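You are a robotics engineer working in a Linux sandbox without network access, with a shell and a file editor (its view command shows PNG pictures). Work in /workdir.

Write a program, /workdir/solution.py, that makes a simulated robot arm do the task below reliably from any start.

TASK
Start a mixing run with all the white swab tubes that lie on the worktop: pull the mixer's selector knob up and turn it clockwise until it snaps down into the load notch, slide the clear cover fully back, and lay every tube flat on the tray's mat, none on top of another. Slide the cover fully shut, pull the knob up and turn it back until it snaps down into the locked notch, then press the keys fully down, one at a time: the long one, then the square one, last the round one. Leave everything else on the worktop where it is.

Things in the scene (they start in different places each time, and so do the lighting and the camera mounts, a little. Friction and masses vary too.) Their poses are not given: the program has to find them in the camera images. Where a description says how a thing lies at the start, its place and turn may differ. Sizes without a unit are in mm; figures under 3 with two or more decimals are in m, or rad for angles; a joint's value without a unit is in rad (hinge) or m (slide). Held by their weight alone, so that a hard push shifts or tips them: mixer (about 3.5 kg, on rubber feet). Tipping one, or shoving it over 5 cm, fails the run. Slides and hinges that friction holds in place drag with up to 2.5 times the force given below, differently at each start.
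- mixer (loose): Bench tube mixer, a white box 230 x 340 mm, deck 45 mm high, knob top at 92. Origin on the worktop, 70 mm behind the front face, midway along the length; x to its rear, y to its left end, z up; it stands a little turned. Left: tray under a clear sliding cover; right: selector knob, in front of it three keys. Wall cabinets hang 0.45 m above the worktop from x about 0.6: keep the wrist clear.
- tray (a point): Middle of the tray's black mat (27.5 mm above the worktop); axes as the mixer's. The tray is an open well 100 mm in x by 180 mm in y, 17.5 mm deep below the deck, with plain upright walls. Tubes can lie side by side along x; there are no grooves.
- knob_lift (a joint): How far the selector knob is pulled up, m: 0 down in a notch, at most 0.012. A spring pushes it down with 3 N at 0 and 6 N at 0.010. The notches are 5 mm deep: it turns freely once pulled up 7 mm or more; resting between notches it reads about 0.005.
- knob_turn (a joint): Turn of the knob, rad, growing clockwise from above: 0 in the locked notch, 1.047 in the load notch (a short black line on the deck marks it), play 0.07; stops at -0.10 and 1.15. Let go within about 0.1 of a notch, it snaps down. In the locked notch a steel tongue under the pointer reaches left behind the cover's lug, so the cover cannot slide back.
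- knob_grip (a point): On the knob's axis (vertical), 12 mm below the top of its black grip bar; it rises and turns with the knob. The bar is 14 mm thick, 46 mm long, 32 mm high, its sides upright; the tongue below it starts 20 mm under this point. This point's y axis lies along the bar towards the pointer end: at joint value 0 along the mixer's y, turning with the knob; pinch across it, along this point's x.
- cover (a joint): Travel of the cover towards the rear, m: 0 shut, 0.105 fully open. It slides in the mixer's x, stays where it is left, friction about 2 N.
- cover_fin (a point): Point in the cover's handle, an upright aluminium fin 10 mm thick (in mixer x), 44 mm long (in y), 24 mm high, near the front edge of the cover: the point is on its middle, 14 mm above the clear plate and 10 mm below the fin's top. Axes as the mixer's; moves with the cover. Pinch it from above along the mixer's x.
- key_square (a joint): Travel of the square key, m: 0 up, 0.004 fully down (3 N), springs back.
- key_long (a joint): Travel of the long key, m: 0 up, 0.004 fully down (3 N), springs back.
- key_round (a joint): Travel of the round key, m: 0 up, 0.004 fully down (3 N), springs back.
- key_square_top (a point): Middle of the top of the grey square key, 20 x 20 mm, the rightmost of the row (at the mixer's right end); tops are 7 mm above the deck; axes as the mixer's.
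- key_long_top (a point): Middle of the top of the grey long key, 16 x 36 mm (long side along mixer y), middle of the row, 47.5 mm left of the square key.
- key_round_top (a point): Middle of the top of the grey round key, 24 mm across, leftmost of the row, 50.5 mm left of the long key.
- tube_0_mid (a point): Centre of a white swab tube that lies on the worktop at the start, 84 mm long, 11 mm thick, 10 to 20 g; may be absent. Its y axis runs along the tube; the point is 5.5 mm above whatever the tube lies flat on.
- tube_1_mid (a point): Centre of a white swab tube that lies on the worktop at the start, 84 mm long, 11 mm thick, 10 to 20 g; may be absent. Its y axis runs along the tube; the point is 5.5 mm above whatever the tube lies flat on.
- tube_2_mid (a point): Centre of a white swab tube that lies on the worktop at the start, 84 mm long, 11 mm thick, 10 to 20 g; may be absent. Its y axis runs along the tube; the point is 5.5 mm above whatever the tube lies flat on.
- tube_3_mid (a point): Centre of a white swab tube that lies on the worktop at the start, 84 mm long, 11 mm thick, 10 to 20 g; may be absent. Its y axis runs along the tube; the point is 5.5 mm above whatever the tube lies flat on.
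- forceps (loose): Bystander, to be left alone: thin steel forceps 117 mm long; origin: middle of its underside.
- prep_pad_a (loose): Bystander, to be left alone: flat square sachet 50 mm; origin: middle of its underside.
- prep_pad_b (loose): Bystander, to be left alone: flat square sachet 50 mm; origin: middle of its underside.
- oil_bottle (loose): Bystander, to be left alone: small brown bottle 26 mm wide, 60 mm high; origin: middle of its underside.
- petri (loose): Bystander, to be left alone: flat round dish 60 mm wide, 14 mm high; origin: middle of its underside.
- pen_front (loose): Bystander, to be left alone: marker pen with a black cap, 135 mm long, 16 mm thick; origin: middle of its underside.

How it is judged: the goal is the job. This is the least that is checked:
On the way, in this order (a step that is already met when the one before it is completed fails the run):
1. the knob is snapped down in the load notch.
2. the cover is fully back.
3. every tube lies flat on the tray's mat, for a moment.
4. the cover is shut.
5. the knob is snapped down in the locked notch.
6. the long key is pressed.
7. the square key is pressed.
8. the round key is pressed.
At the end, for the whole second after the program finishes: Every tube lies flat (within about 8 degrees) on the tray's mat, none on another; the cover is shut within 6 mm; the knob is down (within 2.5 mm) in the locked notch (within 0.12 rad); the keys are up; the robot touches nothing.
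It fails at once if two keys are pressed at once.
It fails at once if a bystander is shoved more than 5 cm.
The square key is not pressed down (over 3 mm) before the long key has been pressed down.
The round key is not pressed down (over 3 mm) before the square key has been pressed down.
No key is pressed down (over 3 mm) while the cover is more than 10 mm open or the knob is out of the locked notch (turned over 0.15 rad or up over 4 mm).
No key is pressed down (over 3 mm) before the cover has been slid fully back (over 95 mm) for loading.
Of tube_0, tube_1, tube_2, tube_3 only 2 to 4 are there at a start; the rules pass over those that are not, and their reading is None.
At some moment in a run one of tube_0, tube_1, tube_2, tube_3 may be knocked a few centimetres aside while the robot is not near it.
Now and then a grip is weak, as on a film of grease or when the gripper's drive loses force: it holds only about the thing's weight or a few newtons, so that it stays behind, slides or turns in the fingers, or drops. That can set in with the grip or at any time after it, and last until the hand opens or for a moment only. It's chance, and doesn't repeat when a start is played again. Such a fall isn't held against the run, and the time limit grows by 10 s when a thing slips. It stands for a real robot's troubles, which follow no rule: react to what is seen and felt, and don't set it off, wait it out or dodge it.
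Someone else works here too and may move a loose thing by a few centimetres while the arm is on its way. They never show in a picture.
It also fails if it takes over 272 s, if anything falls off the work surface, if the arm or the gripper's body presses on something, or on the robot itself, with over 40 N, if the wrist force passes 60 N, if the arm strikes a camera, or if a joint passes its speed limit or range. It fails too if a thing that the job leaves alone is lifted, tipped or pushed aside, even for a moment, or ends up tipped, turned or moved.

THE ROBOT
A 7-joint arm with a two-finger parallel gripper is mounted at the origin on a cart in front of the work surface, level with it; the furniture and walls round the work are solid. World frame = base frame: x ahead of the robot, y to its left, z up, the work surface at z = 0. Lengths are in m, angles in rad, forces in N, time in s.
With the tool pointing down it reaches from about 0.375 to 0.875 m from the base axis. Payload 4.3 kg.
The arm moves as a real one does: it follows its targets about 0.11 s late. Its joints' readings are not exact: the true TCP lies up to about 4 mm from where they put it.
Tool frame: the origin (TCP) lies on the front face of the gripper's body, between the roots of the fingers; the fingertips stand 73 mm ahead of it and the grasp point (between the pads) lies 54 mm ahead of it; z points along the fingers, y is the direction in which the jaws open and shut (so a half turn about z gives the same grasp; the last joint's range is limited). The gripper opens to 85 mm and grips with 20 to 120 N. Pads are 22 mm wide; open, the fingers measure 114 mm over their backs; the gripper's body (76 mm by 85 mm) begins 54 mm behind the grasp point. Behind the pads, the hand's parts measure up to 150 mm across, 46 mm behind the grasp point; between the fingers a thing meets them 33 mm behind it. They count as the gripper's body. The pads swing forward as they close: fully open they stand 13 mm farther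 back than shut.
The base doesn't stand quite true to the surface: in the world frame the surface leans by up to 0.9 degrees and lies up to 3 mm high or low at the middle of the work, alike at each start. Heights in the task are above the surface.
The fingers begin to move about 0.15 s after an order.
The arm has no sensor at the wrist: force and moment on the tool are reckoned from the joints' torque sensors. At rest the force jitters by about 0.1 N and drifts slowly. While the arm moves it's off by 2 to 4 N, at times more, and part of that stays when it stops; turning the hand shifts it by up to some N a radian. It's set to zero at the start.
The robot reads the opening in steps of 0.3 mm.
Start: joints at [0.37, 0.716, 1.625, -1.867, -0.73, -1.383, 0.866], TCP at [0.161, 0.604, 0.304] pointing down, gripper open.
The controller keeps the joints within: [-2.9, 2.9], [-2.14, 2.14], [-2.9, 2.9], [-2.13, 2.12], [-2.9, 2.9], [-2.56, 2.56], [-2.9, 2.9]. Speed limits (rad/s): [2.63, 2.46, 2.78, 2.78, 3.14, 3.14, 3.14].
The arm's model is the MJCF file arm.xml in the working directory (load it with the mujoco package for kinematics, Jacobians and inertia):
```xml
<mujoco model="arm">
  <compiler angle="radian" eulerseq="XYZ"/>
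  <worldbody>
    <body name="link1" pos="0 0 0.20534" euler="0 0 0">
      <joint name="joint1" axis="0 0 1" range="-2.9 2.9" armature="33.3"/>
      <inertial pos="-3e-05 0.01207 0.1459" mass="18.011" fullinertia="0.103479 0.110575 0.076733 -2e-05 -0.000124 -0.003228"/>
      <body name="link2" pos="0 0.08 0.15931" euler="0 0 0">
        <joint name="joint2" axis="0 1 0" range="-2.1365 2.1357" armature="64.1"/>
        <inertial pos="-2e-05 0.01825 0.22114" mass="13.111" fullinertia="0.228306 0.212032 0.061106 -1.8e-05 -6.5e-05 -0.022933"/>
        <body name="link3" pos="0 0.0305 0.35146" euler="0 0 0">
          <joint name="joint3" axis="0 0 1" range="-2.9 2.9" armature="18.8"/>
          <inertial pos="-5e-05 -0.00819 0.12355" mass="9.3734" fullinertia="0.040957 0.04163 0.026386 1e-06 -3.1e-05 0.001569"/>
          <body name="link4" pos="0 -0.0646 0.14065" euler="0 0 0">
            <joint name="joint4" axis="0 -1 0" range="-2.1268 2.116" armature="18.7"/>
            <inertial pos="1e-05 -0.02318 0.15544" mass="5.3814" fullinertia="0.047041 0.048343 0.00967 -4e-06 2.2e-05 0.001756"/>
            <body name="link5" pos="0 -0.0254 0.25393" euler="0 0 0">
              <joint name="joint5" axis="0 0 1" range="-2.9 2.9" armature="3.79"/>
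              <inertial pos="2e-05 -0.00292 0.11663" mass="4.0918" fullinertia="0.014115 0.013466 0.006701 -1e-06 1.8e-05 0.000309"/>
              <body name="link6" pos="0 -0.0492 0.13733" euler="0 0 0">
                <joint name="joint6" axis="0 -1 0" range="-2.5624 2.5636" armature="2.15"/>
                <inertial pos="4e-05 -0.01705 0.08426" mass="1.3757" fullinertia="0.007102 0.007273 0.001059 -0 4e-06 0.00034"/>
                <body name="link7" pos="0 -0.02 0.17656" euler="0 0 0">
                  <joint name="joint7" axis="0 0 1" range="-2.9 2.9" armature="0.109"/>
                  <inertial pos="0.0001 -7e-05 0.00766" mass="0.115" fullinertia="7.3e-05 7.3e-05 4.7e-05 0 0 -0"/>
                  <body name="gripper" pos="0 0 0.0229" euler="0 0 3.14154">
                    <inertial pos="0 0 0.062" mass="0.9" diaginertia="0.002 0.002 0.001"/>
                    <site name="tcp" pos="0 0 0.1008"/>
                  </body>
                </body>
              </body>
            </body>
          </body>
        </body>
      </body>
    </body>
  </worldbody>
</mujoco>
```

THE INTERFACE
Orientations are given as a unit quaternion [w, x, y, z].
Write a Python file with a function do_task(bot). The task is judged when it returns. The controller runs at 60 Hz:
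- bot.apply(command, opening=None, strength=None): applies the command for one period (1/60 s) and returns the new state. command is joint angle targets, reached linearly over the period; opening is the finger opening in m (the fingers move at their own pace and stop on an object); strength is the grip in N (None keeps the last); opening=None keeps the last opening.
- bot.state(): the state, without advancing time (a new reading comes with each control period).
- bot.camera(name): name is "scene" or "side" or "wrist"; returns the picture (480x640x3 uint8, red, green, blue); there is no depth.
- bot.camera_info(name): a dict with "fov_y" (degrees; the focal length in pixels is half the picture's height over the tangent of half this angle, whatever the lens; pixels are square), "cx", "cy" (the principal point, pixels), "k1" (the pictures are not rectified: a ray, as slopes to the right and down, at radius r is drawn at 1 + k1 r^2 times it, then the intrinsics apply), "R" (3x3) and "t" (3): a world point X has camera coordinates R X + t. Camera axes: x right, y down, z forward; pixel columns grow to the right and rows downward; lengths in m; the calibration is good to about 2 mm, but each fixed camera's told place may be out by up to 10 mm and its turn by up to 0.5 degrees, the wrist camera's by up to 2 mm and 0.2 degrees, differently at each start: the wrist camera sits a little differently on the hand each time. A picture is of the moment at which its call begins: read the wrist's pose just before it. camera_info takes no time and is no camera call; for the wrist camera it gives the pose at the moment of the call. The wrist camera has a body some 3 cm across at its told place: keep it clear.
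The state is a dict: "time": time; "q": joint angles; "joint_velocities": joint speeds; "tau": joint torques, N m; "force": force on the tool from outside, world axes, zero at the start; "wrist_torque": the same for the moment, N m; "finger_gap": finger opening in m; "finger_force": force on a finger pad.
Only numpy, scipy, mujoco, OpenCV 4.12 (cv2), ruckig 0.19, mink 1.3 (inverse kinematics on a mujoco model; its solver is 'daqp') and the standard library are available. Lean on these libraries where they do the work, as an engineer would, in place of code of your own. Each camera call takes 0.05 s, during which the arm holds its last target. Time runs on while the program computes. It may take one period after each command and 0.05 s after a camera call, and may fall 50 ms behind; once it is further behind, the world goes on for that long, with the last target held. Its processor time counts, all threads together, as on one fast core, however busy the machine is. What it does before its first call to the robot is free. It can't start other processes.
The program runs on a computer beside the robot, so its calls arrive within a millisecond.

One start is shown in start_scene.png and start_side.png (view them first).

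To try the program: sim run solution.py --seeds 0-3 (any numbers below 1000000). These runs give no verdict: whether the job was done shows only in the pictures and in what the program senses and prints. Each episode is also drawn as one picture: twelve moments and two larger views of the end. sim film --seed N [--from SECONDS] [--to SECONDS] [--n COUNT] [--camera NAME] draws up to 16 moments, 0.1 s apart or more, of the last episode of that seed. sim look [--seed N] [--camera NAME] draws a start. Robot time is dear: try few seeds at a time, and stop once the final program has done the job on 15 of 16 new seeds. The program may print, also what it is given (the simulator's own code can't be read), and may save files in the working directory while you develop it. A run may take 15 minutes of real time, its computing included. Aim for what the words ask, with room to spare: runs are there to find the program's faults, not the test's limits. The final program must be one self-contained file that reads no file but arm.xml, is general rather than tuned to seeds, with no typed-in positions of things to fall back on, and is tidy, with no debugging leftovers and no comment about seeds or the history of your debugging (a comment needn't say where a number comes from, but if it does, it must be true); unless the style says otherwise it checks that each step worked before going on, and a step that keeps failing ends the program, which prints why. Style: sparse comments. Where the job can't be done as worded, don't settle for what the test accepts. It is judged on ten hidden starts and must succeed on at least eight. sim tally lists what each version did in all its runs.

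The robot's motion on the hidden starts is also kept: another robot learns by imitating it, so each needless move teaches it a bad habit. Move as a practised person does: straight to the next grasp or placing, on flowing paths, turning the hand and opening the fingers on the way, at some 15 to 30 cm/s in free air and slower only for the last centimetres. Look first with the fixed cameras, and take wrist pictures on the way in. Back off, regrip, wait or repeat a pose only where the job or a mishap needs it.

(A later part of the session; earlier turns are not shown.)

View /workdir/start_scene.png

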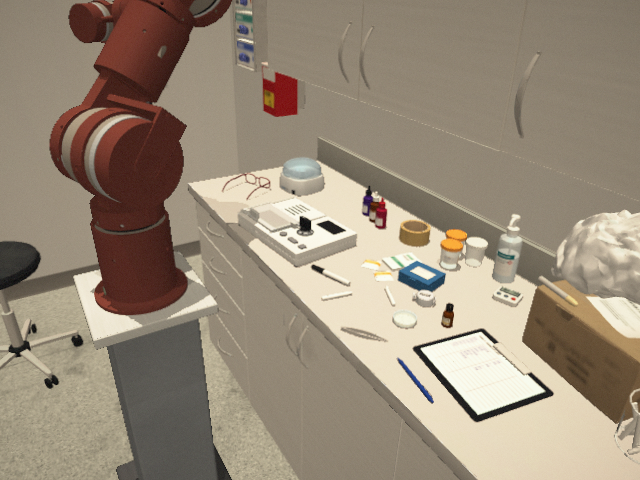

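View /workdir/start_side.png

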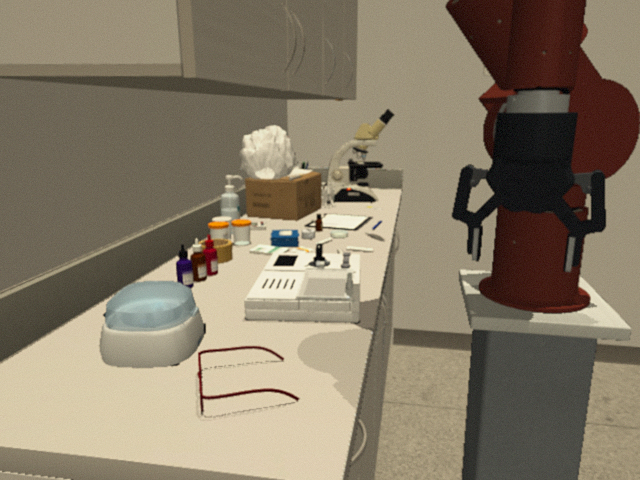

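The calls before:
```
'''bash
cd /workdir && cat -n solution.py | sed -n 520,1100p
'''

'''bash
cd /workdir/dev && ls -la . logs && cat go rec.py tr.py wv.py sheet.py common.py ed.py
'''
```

```text
   520	    if any(black[end].sum() > max(0.6 * seen[end].sum(), 3) for end in ends):
   521	        return None
   522	    if view.far:
   523	        # Bare worktop, a little darker than the tube, shows beyond one end and along one side.
   524	        def bare(lift):
   525	            return ((lift > 0.02) & (lift < 0.4)).mean() > 0.55
   526	
   527	        top, green = np.median(level[columns]), colour[..., 1] - red
   528	        if not (any(bare(top - level[end]) for end in ends)
   529	                and any(bare((level - blue[abs(v - row) <= 3])[:, core]) for row in (-20, -12, 12, 20))
   530	                and (green - np.median(green[24, columns]) > 0.15).mean() < 0.03):
   531	            return None
   532	    return tube
   533	
   534	
   535	def find_tubes(view, area, half_x, half_y, allowed, whole=False):
   536	    tubes, tried = [], []
   537	    for candidate in stripe_candidates(view, area, half_x, half_y):
   538	        if allowed(candidate) and all(apart(candidate.p, p) > 0.008 for p in tried):
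   539	            tried.append(candidate.p)
   540	            tube = fit_tube(view, candidate, whole)
   541	            if tube and allowed(tube) and not any(
   542	                    spacing(tube.spine(), t.spine()) < 0.007 and misalignment(tube, t) < 0.4 for t in tubes):
   543	                tubes.append(tube)
   544	    return tubes
   545	
   546	
   547	def white_on_mat(view, mixer):
   548	    """Points, in the mixer's frame, where something white lies over the black mat; one per 2 x 2 mm."""
   549	    points = Frame(np.array([0, (TRAY[2] + TRAY[3]) / 2, MAT + TUBE_RADIUS]), 0.0).grid(0.048, 0.090, 0.002)
   550	    shade, free = view.sample(mixer.world(points), view.shade)
   551	    eye = mixer.local(view.eye)
   552	    for height, margin in ((MAT, 0.002), (COVER_TOP, 0.005)):
   553	        free &= outside(eye + (points - eye) * (eye[2] - height) / (eye[2] - points[..., 2:]), TRAY) < -margin
   554	    stands_out = cv2.morphologyEx(np.where(free, shade, 0), cv2.MORPH_TOPHAT, np.ones((25, 25))) > 0.6
   555	    return points[free & stands_out & (shade > np.percentile(view.shade[::8, ::8], 90) - 0.95)]
   556	
   557	
   558	def spacing(a, b):
   559	    return np.linalg.norm(a[:, None, :2] - b[None, :, :2], axis=2).min()
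   560	
   561	
   562	def misalignment(a, b):
   563	    return abs(np.sin(a.yaw - b.yaw))
   564	
   565	
   566	def held_offset(view, hand, axes):
   567	    """How far the held tube's middle lies ahead of the pinch point, from its end against the mat."""
   568	    along = np.arange(0.014, 0.062, 0.0005)
   569	    points = hand + along[:, None] * axes[:, 0] + (TIP + TIP_CLEARANCE - TUBE_RADIUS) * axes[:, 2]
   570	    shade = view.sample(points[None], view.shade)[0][0]
   571	    fall = shade[:-4] - shade[4:]
   572	    return along[2:-2][fall > 0.8 * fall.max()].mean() - TUBE_LENGTH / 2 if fall.max() > 0.7 else None
   573	
   574	
   575	def hand_clearance(obstacles, p, axes, opening):
   576	    """Least distance from the hand at p to the tops of the obstacles."""
   577	    x, y, z = ((obstacles - p) @ axes).T
   578	    height = TIP - z
   579	    half_x = np.interp(height, [0, 0.030, 0.036, 0.068, 0.074], [0.009, 0.011, 0.020, 0.020, 0.038])
   580	    half_y = opening / 2 + np.interp(height, [0, 0.012, 0.038, 0.046, 0.090], [0.007, 0.015, 0.016, 0.031, 0.054])
   581	    return np.maximum(np.maximum(abs(x) - half_x, abs(y) - half_y), -3 * height).min()
   582	
   583	
   584	def mixer_obstacles(knob_angle):
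   585	    """Points on top of whatever stands up on the mixer with its cover open."""
   586	    def outline(box, z):
   587	        return box_edges((box[0] + box[1]) / 2, (box[2] + box[3]) / 2, box[1] - box[0], box[3] - box[2], z)[:, :3]
   588	
   589	    knob = np.vstack([outline((-0.007, 0.007, -0.023, 0.023), KNOB_TOP), outline((-0.004, 0.004, 0, 0.052), 0.060)])
   590	    return np.vstack([outline(BODY, DECK), outline(TRAY, COVER_TOP), knob @ rz(-knob_angle).T + [*KNOB[:2], 0],
   591	                      arc_edges(*KNOB[:2], 0.024, 0.056)[:, :3], DECK_EDGES[DECK_EDGES[:, 2] == KEY_TOP, :3],
   592	                      box_edges(FIN[0] + COVER_TRAVEL, FIN[1], 0.010, 0.044, 0.076)[:, :3]])
   593	
   594	
   595	# ---------------------------------------------------------------- the job
   596	
   597	class Job:
   598	    def __init__(self, bot):
   599	        self.bot, self.arm, self.shift = bot, Arm(bot), np.zeros(3)
   600	        self.shift = mount_error(self.look())
   601	        self.cover_open, self.knob_angle = False, LOCKED
   602	        view = self.look("scene")
   603	        self.mixer, match = search_mixer(view, Frame(np.array([0.52, 0.10, 0.0]), 0.0), 0.21, 0.5)
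   604	        if match < 0.15:
   605	            raise Failure("the mixer is not in sight")
   606	        self.waiting, self.in_tray, self.not_tubes = [], [], []
   607	        self.white, self.loaded = np.zeros((0, 3)), 0
   608	        self.note(view)
   609	
   610	    def look(self, name="wrist"):
   611	        self.arm.bridge_picture()
   612	        info = self.bot.camera_info(name)
   613	        if name == "wrist":
   614	            return View(self.bot.camera(name), info, self.arm.gap, self.shift)
   615	        return View(self.bot.camera(name), info)
   616	
   617	    def track_mixer(self):
   618	        """Takes a wrist picture and updates the mixer's pose; returns the view if that worked."""
   619	        view = self.look()
   620	        frame = fit_mixer(view, self.mixer, self.cover_open)
   621	        if not frame or apart(frame.p, self.mixer.p) > 0.003:
   622	            guess, _ = search_mixer(view, self.mixer, 0.066, 0.2, self.cover_open)
   623	            frame = fit_mixer(view, guess, self.cover_open)
   624	        if not frame:
   625	            return None
   626	        self.mixer = frame
   627	        return view
   628	
   629	    def hover(self, point, turn, lean=(0, 0), until=None):
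   630	        """Heads for a point over the mixer, looking on the way in. Returns the last view,
   631	        or None if `until` came true first."""
   632	        arm = self.arm
   633	        cruise = max(point[2], min(arm.goal[2] - self.mixer.p[2], CARRY))
   634	
   635	        def head(height, left=None):
   636	            arm.move(self.mixer.world([point[0], point[1], height]), self.mixer.yaw + turn, lean)
   637	            return left is not None and arm.run(left, until)
   638	
   639	        head(cruise)
   640	        if arm.time_left > 1.6:
   641	            if arm.run(0.85, until):
   642	                return None
   643	            self.track_mixer()
   644	        for attempt in range(1, 5):
   645	            if head(cruise, 0.45) or head(point[2], 0.33):
   646	                return None
   647	            before, view = self.mixer.world(point), self.track_mixer()
   648	            if view and apart(before, self.mixer.world(point)) < 0.008:
   649	                head(point[2])
   650	                return view
   651	            if not view:
   652	                head(cruise + 0.03 * attempt, 0)
   653	                self.track_mixer()
   654	        raise Failure("the mixer cannot be made out")
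   655	
   656	    def rise(self, height, clear, until=None):
   657	        """Starts up to a height over the worktop and returns once the hand is above `clear`."""
   658	        arm, base = self.arm, self.mixer.p[2]
   659	        arm.move(np.r_[arm.goal[:2], base + height])
   660	        arm.run(0, lambda: arm.pose[2] > base + clear or (until and until()))
   661	        arm.touching = False
   662	
   663	    # -- knob, cover and keys
   664	
   665	    def knob_is_at(self, view, angle):
   666	        reading = view and read_knob(view, self.mixer)
   667	        if reading:
   668	            self.knob_angle = reading[0]
   669	        return bool(reading) and abs(reading[0] - angle) < 0.11 and reading[1] < 0.0035
   670	
   671	    def turn_knob(self, target):
   672	        arm = self.arm
   673	
   674	        def lean(angle):
   675	            """The lean turns with the knob, so that the pads do not twist on the bar."""
   676	            return -arm.cabinet_lean(self.mixer.world(KNOB + 0.01 * UP)) * np.array([1, np.tan(LOAD / 2 - angle)])
   677	
   678	        def give_way():
   679	            return np.r_[0.0003 * (arm.force[:2] - np.clip(arm.force[:2], -5, 5)), 0]
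   680	
   681	        for _ in range(6):
   682	            arm.opening = 0.040
   683	            view = self.hover(np.r_[KNOB[:2], CARRY], np.pi / 2 - self.knob_angle, lean(self.knob_angle))
   684	            if self.knob_is_at(view, target):
   685	                return
   686	            arm.move(yaw=self.mixer.yaw + np.pi / 2 - self.knob_angle, lean=lean(self.knob_angle))
   687	            if arm.lower(self.mixer.world(KNOB)) and 0.011 < arm.grip(30) < 0.023:
   688	                resting = 0.005 if LOCKED + 0.12 < self.knob_angle < LOAD - 0.12 else 0.0
   689	                arm.drift, arm.touching = give_way, True
   690	                arm.move(np.r_[arm.goal[:2], arm.p[2] + 0.0093 - resting], speed=0.08)
   691	                arm.run()
   692	                torque = arm.state["wrist_torque"][2]
   693	                arm.move(yaw=self.mixer.yaw + np.pi / 2 - target, lean=lean(target), speed=0.2)
   694	                if arm.run(0.1, lambda: abs(arm.state["wrist_torque"][2] - torque) > 0.6):
   695	                    arm.brake()
   696	                else:
   697	                    arm.move(arm.goal[:3] - 0.003 * UP, speed=0.08)
   698	                    arm.run(0.15)
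   699	                arm.drift = None
   700	            arm.release(0.040)
   701	            self.rise(CARRY, KNOB_TOP + TIP + 0.01)
   702	            if self.knob_is_at(self.track_mixer(), target):
   703	                return
   704	            print("the knob is not in its notch; trying again")
   705	        raise Failure("the knob does not go into its notch")
   706	
   707	    def slide_cover(self, travel, end):
   708	        arm = self.arm
   709	        for _ in range(4):
   710	            arm.opening = 0.034
   711	            lean = arm.cabinet_lean(self.mixer.world(FIN + [COVER_TRAVEL, 0, 0]))
   712	            seen = read_cover(self.hover(FIN + [travel, 0, 0.045], np.pi / 2, (-lean, 0)), self.mixer)
   713	            if seen is not None and abs(seen - travel) > 0.003:
   714	                travel = seen
   715	                arm.move(self.mixer.world(FIN + [travel, 0, 0.045]))
   716	                arm.run(0.2)
   717	            stopped = False
   718	            if arm.lower(self.mixer.world(FIN + [travel, 0, 0])):
   719	                # Snug, not tight: squeezed, the fin would pass the arm's path errors on to the mixer.
   720	                snug = 0.012 + 0.02 * lean
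   721	                arm.opening, arm.strength = snug, 20
   722	                arm.wait(0.6, lambda: arm.gap < snug + 0.002)
   723	                direction = rz(self.mixer.yaw)[:, 0] * np.sign(end - COVER_TRAVEL / 2)
   724	                stopped = arm.push(self.mixer.world(FIN + [end, 0, 0]), direction, 4.5, 0.014, 0.008)
   725	                travel = np.clip(self.mixer.local(arm.p)[0] - FIN[0], 0, COVER_TRAVEL)
   726	            arm.release(0.034)
   727	            self.cover_open = travel > COVER_TRAVEL - 0.005
   728	            self.rise(CARRY, 0.1)
   729	            view = self.track_mixer()
   730	            seen = view and read_cover(view, self.mixer)
   731	            if seen is not None:
   732	                travel = seen
   733	            if abs(travel - end) < 0.003 and (stopped or seen is not None):
   734	                return
   735	            print("the cover is not at its stop; trying again")
   736	        raise Failure("the cover does not reach its stop")
   737	
   738	    def press(self, name):
   739	        arm, top = self.arm, np.r_[KEYS[name], KEY_TOP + TIP]
   740	        arm.opening = 0.0
   741	        for _ in range(3):
   742	            self.hover(top + 0.022 * UP, min(np.pi / 2, 1.5 - self.mixer.yaw))
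   743	            bottom = self.mixer.world(top - KEY_TRAVEL * UP)
   744	            stopped = arm.push(bottom, -UP, 4, 0.005, 0.004)
   745	            height = arm.p[2] - bottom[2]
   746	            self.rise(top[2] + 0.022, top[2] + 0.010)
   747	            if stopped and abs(height) < 0.002:
   748	                return
   749	            print(f"the {name} key did not go down; trying again")
   750	        raise Failure(f"the {name} key does not go down")
   751	
   752	    # -- finding tubes
   753	
   754	    def floor(self, p):
   755	        """Height of what a tube at p would lie on."""
   756	        local = self.mixer.local(p)
   757	        if outside(local, BODY) > 0:
   758	            return self.mixer.p[2] + WORKTOP_SLOPE @ (p - self.mixer.p)[:2]
   759	        if outside(local, TRAY) < 0:
   760	            return self.mixer.p[2] + MAT
   761	        return self.mixer.p[2] + (COVER_TOP if outside(local, OPEN_COVER) < 0 else DECK)
   762	
   763	    def tubes_near(self, view, p, half_x, half_y, whole=False):
   764	        """Tubes around p that lie at p's level."""
   765	        def plausible(tube):
   766	            if outside(tube.p, REACH) > 0 or abs(self.floor(tube.p) + TUBE_RADIUS - p[2]) > 0.009:
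   767	                return False
   768	            sight_line = tube.p + (view.eye - tube.p) * (DECK - p[2]) / (view.eye[2] - p[2])
   769	            return p[2] > MAT / 2 or outside(self.mixer.local(sight_line), BODY) > (0.01 if view.far else 0.003)
   770	
   771	        return find_tubes(view, Frame(p, 0.0), half_x, half_y, plausible, whole)
   772	
   773	    def note(self, view):
   774	        """Brings the list of tubes that wait on the worktop up to date; True if it gained one."""
   775	        height = self.mixer.p[2] + TUBE_RADIUS
   776	        if view.far:
   777	            found = self.tubes_near(view, np.array([0.52, -0.20, height]), 0.19, 0.38)
   778	            found = [t for t in found if all(apart(t.p, p) > 0.02 for p in self.not_tubes)]
   779	        else:
   780	            found = self.tubes_near(view, np.r_[view.eye[:2], height], 0.20, 0.22, whole=True)
   781	        return self.remember(found)
   782	
   783	    def remember(self, found):
   784	        """A tube seen for the first time close to one that is no longer seen is that one, moved."""
   785	        new = [t for t in found if all(apart(t.p, old.p) > 0.025 for old in self.waiting)]
   786	        unseen = [old for old in self.waiting if all(apart(t.p, old.p) > 0.025 for t in found)]
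   787	        kept = [old for old in unseen if all(apart(t.p, old.p) > 0.07 for t in new)]
   788	        self.waiting = found + kept
   789	        return len(new) > len(unseen) - len(kept)
   790	
   791	    def check_tray(self, view):
   792	        middle = self.mixer.world([0, (TRAY[2] + TRAY[3]) / 2, MAT + TUBE_RADIUS])
   793	        self.in_tray = find_tubes(view, Frame(middle, self.mixer.yaw), 0.09, 0.13,
   794	                                  lambda tube: outside(self.mixer.local(tube.p), TRAY) < -0.003)
   795	        self.white = white_on_mat(view, self.mixer)
   796	        by_area = len(self.white) * 0.002 ** 2 / (TUBE_LENGTH * 2 * TUBE_RADIUS)
   797	        self.loaded = max(len(self.in_tray), round(by_area))
   798	
   799	    def misplaced(self):
   800	        """A tube in the tray that rests on the rim or on another tube."""
   801	        for tube in self.in_tray:
   802	            if outside(self.mixer.local(tube.spine()), TRAY).max() > 0.003:
   803	                return tube
   804	        crossed = [a for a in self.in_tray for b in self.in_tray if a is not b and spacing(a.spine(), b.spine()) < 0.006]
   805	        return max(crossed, key=lambda t: misalignment(t, self.mixer), default=None)
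   806	
   807	    def search(self, loaded):
   808	        """Finds a lost tube: from where the hand is, else from above the mixer and the worktop."""
   809	        arm = self.arm
   810	        arm.opening = 0.085
   811	        self.rise(CARRY, CARRY - 0.005)
   812	        if self.note(self.look()) | self.note(self.look("scene")):
   813	            return
   814	        for x, y in ((-0.045, -0.03), (-0.06, 0.08), (-0.02, -0.15), (-0.02, -0.32), (-0.02, -0.50)):
   815	            arm.move(self.mixer.world([x, y, 0.17]), self.mixer.yaw, (0, 0))
   816	            arm.run(0.1)
   817	            view = self.track_mixer() or self.look()
   818	            if y > -0.1:
   819	                self.check_tray(view)
   820	            if (self.loaded > loaded or self.note(view) or self.note(self.look("scene"))
   821	                    or self.remember(self.tubes_on_deck(view)[:1])):
   822	                return
   823	        raise Failure("a tube is lost and cannot be found")
   824	
   825	    def tubes_on_deck(self, view):
   826	        return self.tubes_near(view, self.mixer.world([0.045, 0, DECK + TUBE_RADIUS]), 0.19, 0.22, whole=True)
   827	
   828	    # -- moving tubes
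   829	
   830	    def plan_grasp(self, tube):
   831	        """Pinch point, yaw and lean: at the tube's middle and upright, unless something is in the way."""
   832	        yaws = [y for y in tube.yaw % np.pi + np.pi * np.arange(-2, 2) if YAW_RANGE[0] <= y <= YAW_RANGE[1]]
   833	        yaw = min(yaws, key=lambda y: abs(y - self.arm.goal[3]))
   834	        obstacles, (along, across, _) = self.mixer.world(mixer_obstacles(self.knob_angle)), rz(yaw).T
   835	        options = []
   836	        for tilt in (0, -0.15, 0.15):
   837	            for offset in (0, -0.008, 0.008, -0.016, 0.016, -0.024, 0.024):
   838	                p = np.r_[tube.p[:2], self.floor(tube.p) + TIP + TIP_CLEARANCE] + offset * along
   839	                lean = tilt * across[:2]
   840	                p[:2] += 0.007 * lean
   841	                p[2] += 0.015 * abs(tilt - self.arm.cabinet_lean(p) * across[0])
   842	                room = min(hand_clearance(obstacles, p, hand_axes(yaw, lean), TUBE_OPENING), 0.004)
   843	                options.append((room - 0.05 * abs(offset) - 0.01 * abs(tilt), p, yaw, lean))
   844	                if len(options) == 1 and room == 0.004:
   845	                    return options[0][1:]
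   846	        return max(options, key=lambda option: option[0])[1:]
   847	
   848	    def sight(self, tube):
   849	        """The tube as the wrist camera sees it now, or None, and the view."""
   850	        view = self.look()
   851	        found = self.tubes_near(view, np.r_[tube.p[:2], self.floor(tube.p) + TUBE_RADIUS], 0.105, 0.105)
   852	        found = [t for t in found if apart(t.p, tube.p) < 0.07]
   853	        return min(found, key=lambda t: apart(t.p, tube.p) + 0.03 * misalignment(t, tube), default=None), view
   854	
   855	    def reach_for(self, tube):
   856	        """Brings the open fingers round the tube. Returns it and the first view, or None if it is not there."""
   857	        arm = self.arm
   858	
   859	        def head(height=None, back=0.0):
   860	            p, yaw, lean = self.plan_grasp(tube)
   861	            arm.move(np.r_[p[:2], arm.goal[2] if height is None else height] - back * rz(yaw)[:, 0], yaw, lean)
   862	            return p
   863	
   864	        arm.opening, level = 0.042, self.floor(tube.p)
   865	        high = max(CARRY, level + 0.1)
   866	        # Coming in a little behind the tube keeps it clear of the fingers in the picture.
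   867	        way = tube.p[:2] - arm.goal[:2]
   868	        behind = 0.03 * (way @ rz(self.plan_grasp(tube)[1])[:2, 0] > -0.6 * np.linalg.norm(way))
   869	        for height, back, left in ((high, behind, 0.42), (high, behind, 0.22), (high, 0.04, 0), (high - 0.02, 0, 0)):
   870	            head(height, back)
   871	            arm.run(left)
   872	            seen, view = self.sight(tube)
   873	            if seen:
   874	                break
   875	        else:
   876	            return None
   877	        tube = seen
   878	        p = head()
   879	        arm.run(0.7)
   880	        arm.move(p, speed=NEAR)
   881	        arm.run(0, lambda: arm.pose[2] < level + 0.094)
   882	        for _ in range(3):
   883	            before, tube = tube, self.sight(tube)[0] or tube
   884	            if apart(before.p, tube.p) < 0.014 and misalignment(before, tube) < 0.3:
   885	                break
   886	            arm.brake()
   887	            head(max(arm.goal[2], level + 0.075, CARRY * (level > MAT / 2)))
   888	            arm.run(0.25)
   889	        arm.opening = TUBE_OPENING
   890	        arm.lower(head())
   891	        return tube, view
   892	
   893	    def pick(self, guess):
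   894	        """Grips a tube; returns how far its middle is ahead of the pinch point, or None."""
   895	        arm, from_tray = self.arm, guess in self.in_tray
   896	        self.waiting = [t for t in self.waiting if t is not guess]
   897	        self.in_tray = [t for t in self.in_tray if t is not guess]
   898	        reached = self.reach_for(guess)
   899	        if not reached:
   900	            print("no tube here after all")
   901	            self.not_tubes.append(guess.p)
   902	            return None
   903	        tube, view = reached
   904	        gap = arm.grip(20, lambda: self.note(view))
   905	        self.waiting = [t for t in self.waiting if apart(t.p, tube.p) > 0.012]
   906	        if from_tray:
   907	            self.loaded -= 1
   908	            self.white = self.white[[spacing(p[None], self.mixer.local(tube.spine())) > 0.009 for p in self.white]]
   909	        if 0.008 < gap < 0.0135:
   910	            return (tube.p - arm.p) @ arm.hand()[1][:, 0]
   911	        print("the fingers missed the tube")
   912	        if gap < 0.0135:
   913	            self.waiting.append(tube)
   914	        arm.release(max(TUBE_OPENING, gap + 0.006))
   915	        return None
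   916	
   917	    def free_place(self):
   918	        """The leftmost place in the tray with room for the fingers, else the roomiest."""
   919	        places = [Frame(np.array([-0.001, y, 0]), 0.0) for y in np.arange(0.129, 0.008, -0.004)]
   920	        places += [Frame(np.array([x, y, 0]), np.pi / 2) for y in (0.105, 0.07, 0.04) for x in (-0.02, 0.005)]
   921	        if not len(self.white):
   922	            return places[0]
   923	        return max(places, key=lambda place: min(spacing(place.spine(), self.white), 0.024))
   924	
   925	    def place(self, offset):
   926	        """Lays the held tube on the mat; False if it is lost on the way."""
   927	        arm = self.arm
   928	
   929	        def dropped():
   930	            return arm.gap < 0.006
   931	
   932	        self.rise(CARRY, self.mixer.local(arm.p)[2] + 0.02 + 0.02 * (arm.p[2] > MAT), dropped)
   933	        spot = self.free_place()
   934	        view = not dropped() and self.hover(spot.world([-offset, 0, CARRY]), spot.yaw, until=dropped)
   935	        if not view:
   936	            return False
   937	        seen = held_offset(view, *arm.hand())
   938	        print('held',seen,offset)
   939	        if seen is not None and abs(seen - offset) > 0.003:
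   940	            offset = seen
   941	        arm.lower(self.mixer.world(spot.world([-offset, 0, MAT + TIP + TIP_CLEARANCE + 0.0015])), 10)
   942	        arm.release(0.019, lambda: self.note(self.look("scene")))
   943	        self.rise(CARRY, COVER_TOP + TIP + 0.01)
   944	        arm.opening = 0.042
   945	        arm.run(0, lambda: arm.pose[2] > self.mixer.p[2] + 0.11)
   946	        self.check_tray(self.track_mixer() or self.look())
   947	        print('tray',[(self.mixer.local(t.p).round(3)[:2].tolist(),round(float(t.yaw-self.mixer.yaw),2)) for t in self.in_tray],len(self.white),self.loaded,len(self.waiting))
   948	        return True
   949	
   950	    def load(self):
   951	        self.note(self.look("scene"))
   952	        for _ in range(14):
   953	            tube = self.misplaced() or min(self.waiting, key=lambda t: apart(t.p, self.mixer.p), default=None)
   954	            if not tube:
   955	                return
   956	            offset = self.pick(tube)
   957	            loaded = self.loaded
   958	            if offset is None:
   959	                self.rise(CARRY, CARRY - 0.02)
   960	                self.note(self.look("scene"))
   961	            elif not self.place(offset):
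   962	                print("the tube slipped")
   963	                self.arm.brake()
   964	                self.search(loaded)
   965	            elif self.loaded <= loaded:
   966	                print("the tube is not in the tray")
   967	                self.search(loaded)
   968	        raise Failure("the tubes cannot be loaded")
   969	
   970	    def run(self):
   971	        self.turn_knob(LOAD)
   972	        self.slide_cover(0.0, COVER_TRAVEL)
   973	        self.load()
   974	        self.slide_cover(COVER_TRAVEL, 0.0)
   975	        self.turn_knob(LOCKED)
   976	        for name in KEYS:
   977	            self.press(name)
   978	        self.rise(CARRY, CARRY)
   979	
   980	
   981	def do_task(bot):
   982	    try:
   983	        Job(bot).run()
   984	    except Failure as reason:
   985	        print(f"Stopped: {reason}.")
```

```text
.:
total 157668
drwxr-xr-x 4 agent agent     4096 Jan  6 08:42 .
drwxr-xr-x 4 agent agent     4096 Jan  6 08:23 ..
-rw-r--r-- 1 agent agent      828 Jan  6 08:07 a.py
-rw-r--r-- 1 agent agent     1565 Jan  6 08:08 b.py
-rw-r--r-- 1 agent agent      399 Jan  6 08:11 c.py
-rw-r--r-- 1 agent agent      648 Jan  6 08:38 cl.py
-rw-r--r-- 1 agent agent     2850 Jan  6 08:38 common.py
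-rw-r--r-- 1 agent agent     1195 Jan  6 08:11 d.py
-rw-r--r-- 1 agent agent      528 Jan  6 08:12 e.py
-rw-r--r-- 1 agent agent      262 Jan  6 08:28 ed.py
-rw-r--r-- 1 agent agent     1060 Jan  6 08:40 err.py
-rw-r--r-- 1 agent agent  3035396 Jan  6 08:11 f.png
-rw-r--r-- 1 agent agent      879 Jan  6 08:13 f.py
-rw-r--r-- 1 agent agent     1269 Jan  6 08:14 g.py
-rwxr-xr-x 1 agent agent       99 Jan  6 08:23 go
-rw-r--r-- 1 agent agent     1810 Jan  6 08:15 h.py
-rw-r--r-- 1 agent agent     2543 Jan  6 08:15 i.py
-rw-r--r-- 1 agent agent     1229 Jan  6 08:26 id.py
-rw-r--r-- 1 agent agent     1337 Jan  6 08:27 id2.py
-rw-r--r-- 1 agent agent     1357 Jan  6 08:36 id3.py
-rw-r--r-- 1 agent agent      279 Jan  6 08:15 init.pkl
-rw-r--r-- 1 agent agent     1622 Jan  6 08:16 j.py
-rw-r--r-- 1 agent agent     1399 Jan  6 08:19 k.py
-rw-r--r-- 1 agent agent      829 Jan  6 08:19 l.py
drwxr-xr-x 2 agent agent     4096 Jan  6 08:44 logs
drwxr-xr-x 2 agent agent     4096 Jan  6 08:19 looks
-rw-r--r-- 1 agent agent      866 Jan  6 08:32 m.py
-rw-r--r-- 1 agent agent      504 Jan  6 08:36 mf.py
-rw-r--r-- 1 agent agent      797 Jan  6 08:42 n.py
-rw-r--r-- 1 agent agent  3175875 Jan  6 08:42 o.png
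-rw-r--r-- 1 agent agent  2440348 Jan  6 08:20 os.png
-rw-r--r-- 1 agent agent  1712401 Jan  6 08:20 ow.png
-rw-r--r-- 1 agent agent      368 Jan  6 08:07 p0.py
-rw-r--r-- 1 agent agent     1727 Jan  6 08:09 p1.py
-rw-r--r-- 1 agent agent 19735202 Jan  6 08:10 p1_1799223015155330686.pkl
-rw-r--r-- 1 agent agent 19735202 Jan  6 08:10 p1_1799223046746946843.pkl
-rw-r--r-- 1 agent agent 19735202 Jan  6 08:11 p1_1799223078041904148.pkl
-rw-r--r-- 1 agent agent     1610 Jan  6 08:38 rec.py
-rw-r--r-- 1 agent agent    48185 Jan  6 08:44 run.py
-rw-r--r-- 1 agent agent 44250192 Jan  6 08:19 scenes.pkl
-rw-r--r-- 1 agent agent      549 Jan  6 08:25 sheet.py
-rw-r--r-- 1 agent agent  3687957 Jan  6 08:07 start_1799222854092569196.pkl
-rw-r--r-- 1 agent agent  3687957 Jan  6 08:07 start_1799222854281676415.pkl
-rw-r--r-- 1 agent agent  3687957 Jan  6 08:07 start_1799222854405696168.pkl
-rw-r--r-- 1 agent agent  3687957 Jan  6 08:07 start_1799222855576899668.pkl
-rw-r--r-- 1 agent agent  3687957 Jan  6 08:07 start_1799222861415488480.pkl
-rw-r--r-- 1 agent agent  3687957 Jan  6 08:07 start_1799222861629520427.pkl
-rw-r--r-- 1 agent agent  3687957 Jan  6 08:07 start_1799222861643069996.pkl
-rw-r--r-- 1 agent agent  3687957 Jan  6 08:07 start_1799222863353834144.pkl
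-rw-r--r-- 1 agent agent      417 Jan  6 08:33 t.py
-rw-r--r-- 1 agent agent      435 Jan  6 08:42 touch.py
-rw-r--r-- 1 agent agent      401 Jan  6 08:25 tr.py
-rw-r--r-- 1 agent agent     3086 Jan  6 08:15 v0.py
-rw-r--r-- 1 agent agent     3249 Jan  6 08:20 v1.py
-rw-r--r-- 1 agent agent  4935771 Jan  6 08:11 w0.png
-rw-r--r-- 1 agent agent  4907331 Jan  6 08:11 w1.png
-rw-r--r-- 1 agent agent  4916929 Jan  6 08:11 w2.png
-rw-r--r-- 1 agent agent      890 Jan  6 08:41 wv.py
-rw-r--r-- 1 agent agent  3106433 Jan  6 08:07 z.png

logs:
total 179872
drwxr-xr-x 2 agent agent     4096 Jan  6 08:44 .
drwxr-xr-x 4 agent agent     4096 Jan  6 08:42 ..
-rw-r--r-- 1 agent agent 38736044 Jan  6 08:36 1.pkl
-rw-r--r-- 1 agent agent 49365414 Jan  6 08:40 4702155.pkl
-rw-r--r-- 1 agent agent 67108864 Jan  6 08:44 4804404.pkl
-rw-r--r-- 1 agent agent 28957303 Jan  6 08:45 4898421.pkl
#!/bin/bash
cd /workdir; cat solution.py dev/rec.py $2 > dev/run.py; sim run dev/run.py --seeds $1

# ---- dev recorder
import pickle as _pk, time as _tm, sys as _sy, traceback as _tb
class _Rec:
    def __init__(s,bot): s.b=bot; s.L=[]; s.S=[]; s.E=[]; s.job=None; s.key=int(abs(bot.camera_info('scene')['t'][0])*1e7); s.f=open('/workdir/dev/logs/%d.pkl'%s.key,'wb',0)
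    def state(s): return s.b.state()
    def where(s):
        f=_sy._getframe(2);n=[]
        while f and f.f_code.co_name!='do_task': n.append(f.f_code.co_name);f=f.f_back
        return '/'.join(x for x in n[::-1] if x not in('run','step','w','_orig','look'))
    def apply(s,q,o=None,st=None):
        if 'HOOK' in globals(): q,o,st=HOOK(s,q,o,st)
        r=s.b.apply(q,o,st); r2=r; r=dict(r,pose=s.job.arm.pose.copy()); s.f.write(_pk.dumps(('L',(np.array(q),o,r,s.where())))); return r
    def camera_info(s,n): return s.b.camera_info(n)
    def camera(s,n):
        j=s.job;d=dict(cam=n,info=s.b.camera_info(n),s=s.b.state(),where=s.where(),shift=getattr(j,'shift',None),open=getattr(j,'cover_open',False),mixer=(j.mixer.p,j.mixer.yaw) if hasattr(j,'mixer') else None)
        d['img']=s.b.camera(n); s.f.write(_pk.dumps(('S',d))); return d['img']
_do=do_task
def do_task(bot):
    r=_Rec(bot);oi=Job.__init__
    def init(self,b): r.job=self; oi(self,b)
    Job.__init__=init
    global print
    import builtins
    def print(*a): builtins.print('%.1f'%bot.state()['time'],*a,flush=True)
    builtins.print('log',r.key,flush=True)
    try: _do(r)
    except Exception: _tb.print_exc(file=_sy.stdout)
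    key=int(abs(bot.camera_info('scene')['t'][0])*1e7)
    builtins.print('mixer',r.job.mixer.p.round(3),round(r.job.mixer.yaw,2))
from common import *
L,S=load(sys.argv[1]);a,b,n=map(float,sys.argv[2:5]);np.set_printoptions(suppress=True,linewidth=200,floatmode='fixed',precision=1,sign=' ')
for q,o,s,w in [l for l in L if a<=l[2]['time']<=b][::int(n)]:
    p=fk(s['q'])[0];print('%.2f'%s['time'],p*1e3,(fk(q)[0]-p)*1e3,'F',s['force'],'Tz %.2f g %.1f ff %.0f'%(s['wrist_torque'][2],s['finger_gap']*1e3,s['finger_force']),w[-26:])
from common import *
import solution as X,time
T=[];tt=[]
for key in sys.argv[1:]:
  L,S=load(key)
  for s in S[2:]:
    if 'pick' not in s['where'] or s['cam']!='wrist':continue
    j=X.Job.__new__(X.Job);j.mixer=X.Frame(*s['mixer']);j.waiting=[];j.not_tubes=[];v=mk(s);t=time.time();j.note(v);tt.append(time.time()-t)
    im=np.clip(s['img']*1.3,0,255).astype(np.uint8);p=fk(s['s']['q'])[0]
    for c,w_,ts in(((0,0,255),5,j.tubes_near(v,np.r_[p[:2],j.floor(p)+.0055],.14,.14)),((255,0,0),2,j.waiting)):
      for t in ts:
        u,w=v.project(t.spine());cv2.line(im,(int(u[0]),int(w[0])),(int(u[-1]),int(w[-1])),c,w_)
    im=cv2.resize(im,(320,240),interpolation=cv2.INTER_AREA);cv2.putText(im,'%s %.1f'%(key,s['s']['time']),(2,235),0,.45,(255,255,0));T.append(im)
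print(np.mean(tt),max(tt));T+=[T[0]*0]*(-len(T)%6);save('o',np.vstack([np.hstack(T[i:i+6]) for i in range(0,len(T),6)]))
from common import *
L,S=load(sys.argv[1]);a,b=(map(float,sys.argv[2:4]) if len(sys.argv)>2 else (0,999))
S=[s for s in S if a<=s['s']['time']<=b];n=3 if len(S)<=9 else 4 if len(S)<=16 else 6;w=1920//n;T=[]
for s in S:
    t=cv2.resize(np.clip(s['img']*(1.3 if s['cam']=='wrist' else 1.),0,255).astype(np.uint8),(w,w*3//4),interpolation=cv2.INTER_AREA);cv2.putText(t,'%.1f %s'%(s['s']['time'],s['where'][-32:]),(2,w*3//4-6),0,.45,(255,255,0));T.append(t)
T+=[T[0]*0]*(-len(T)%n);save('o',np.vstack([np.hstack(T[i:i+n]) for i in range(0,len(T),n)]))
import numpy as np, pickle, glob, cv2
def proj(info,X):
    X=np.asarray(X,float); c=X@info['R'].T+info['t']; s=c[...,:2]/c[...,2:]
    s=s*(1+info['k1']*(s**2).sum(-1,keepdims=True)); f=240/np.tan(np.radians(info['fov_y'])/2)
    return s*f+[info['cx'],info['cy']]
def ortho(img,info,x0,x1,y0,y1,z,res):
    xs=np.arange(x1,x0,-res); ys=np.arange(y1,y0,-res)
    X,Y=np.meshgrid(xs,ys,indexing='ij'); p=proj(info,np.stack([X,Y,X*0+z],-1)).astype(np.float32)
    return cv2.remap(img,p[...,0],p[...,1],cv2.INTER_CUBIC)
def save(n,im): cv2.imwrite('/workdir/dev/'+n+'.png',im[...,::-1] if im.ndim==3 else im)
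def ray(info,uv):
    f=240/np.tan(np.radians(info['fov_y'])/2); d=(np.asarray(uv,float)-[info['cx'],info['cy']])/f; s=d.copy()
    for _ in range(5): s=d/(1+info['k1']*(s**2).sum(-1,keepdims=True))
    return -info['R'].T@info['t'], np.concatenate([s,np.ones(s.shape[:-1]+(1,))],-1)@info['R']
def back(info,uv,z):
    o,d=ray(info,uv); return o+d*((z-o[2])/d[...,2:])
def tri(obs):
    A=0;b=0
    for i,uv in obs:
        o,d=ray(i,uv);d=d/np.linalg.norm(d);P=np.eye(3)-np.outer(d,d);A=A+P;b=b+P@o
    return np.linalg.solve(A,b)
def mortho(img,info,pose,x0,x1,y0,y1,z,res):
    X,Y=np.meshgrid(np.arange(x1,x0,-res),np.arange(y1,y0,-res),indexing='ij');c,s=np.cos(pose[3]),np.sin(pose[3])
    p=proj(info,np.stack([pose[0]+c*X-s*Y,pose[1]+s*X+c*Y,X*0+z+pose[2]],-1)).astype(np.float32)
    return cv2.remap(img,p[...,0],p[...,1],cv2.INTER_CUBIC)
def P1():
    return [[s for s in pickle.load(open(f,'rb'))[0] if s['cam']=='wrist'] for f in sorted(glob.glob('p1_*.pkl'))]
import os,sys,mujoco
sys.path.insert(0,'/workdir')
def load(key=None):
    f='/workdir/dev/logs/%s.pkl'%key if key else max(glob.glob('/workdir/dev/logs/*.pkl'),key=os.path.getmtime)
    f=open(f,'rb');o={'L':[],'S':[]}
    while 1:
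        try:k,v=pickle.load(f)
        except Exception:break
        o[k].append(v)
    return o['L'],o['S']
_m=mujoco.MjModel.from_xml_path('/workdir/arm.xml');_d=mujoco.MjData(_m)
def fk(q):
    _d.qpos[:]=q;mujoco.mj_kinematics(_m,_d);R=_d.site_xmat[0].reshape(3,3).copy();return _d.site_xpos[0]+.0663*R[:,2],R
def mk(s):
    import solution as X
    return X.View(s['img'],s['info'],s['s']['finger_gap'] if s['cam']=='wrist' else None,s['shift'] if s['cam']=='wrist' and s['shift'] is not None else (0,0,0))
def clearance(q):
    fk(q);w=_d.xpos[6];R=_d.xmat[6].reshape(3,3);a=np.linspace(0,6.28,40);ring=np.c_[np.cos(a),0*a,np.sin(a)]*.057
    P=np.vstack([w+(ring+[0,y,0])@R.T for y in np.linspace(-.035,.12,6)])
    R5=_d.xmat[5].reshape(3,3);P=np.vstack([P]+[_d.xpos[5]+np.c_[np.cos(a)*.06,np.sin(a)*.06,a*0+z]@R5.T for z in(-.2,-.1,0,.05,.09)])
    d=lambda x,z:np.where((P[:,0]>x)&(P[:,2]>z),-np.minimum(P[:,0]-x,P[:,2]-z),np.hypot(np.maximum(x-P[:,0],0),np.maximum(z-P[:,2],0))).min()
    return min(d(.6,.45),d(.568,.53))
s=open('/workdir/solution.py').read()
def rep(a,b):
    global s
    assert a in s,a
    s=s.replace(a,b)
def between(a,b,new):
    global s
    i=s.index(a);j=s.index(b,i) if b else len(s);s=s[:i]+new+s[j:]
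def done(): open('/workdir/solution.py','w').write(s)
```

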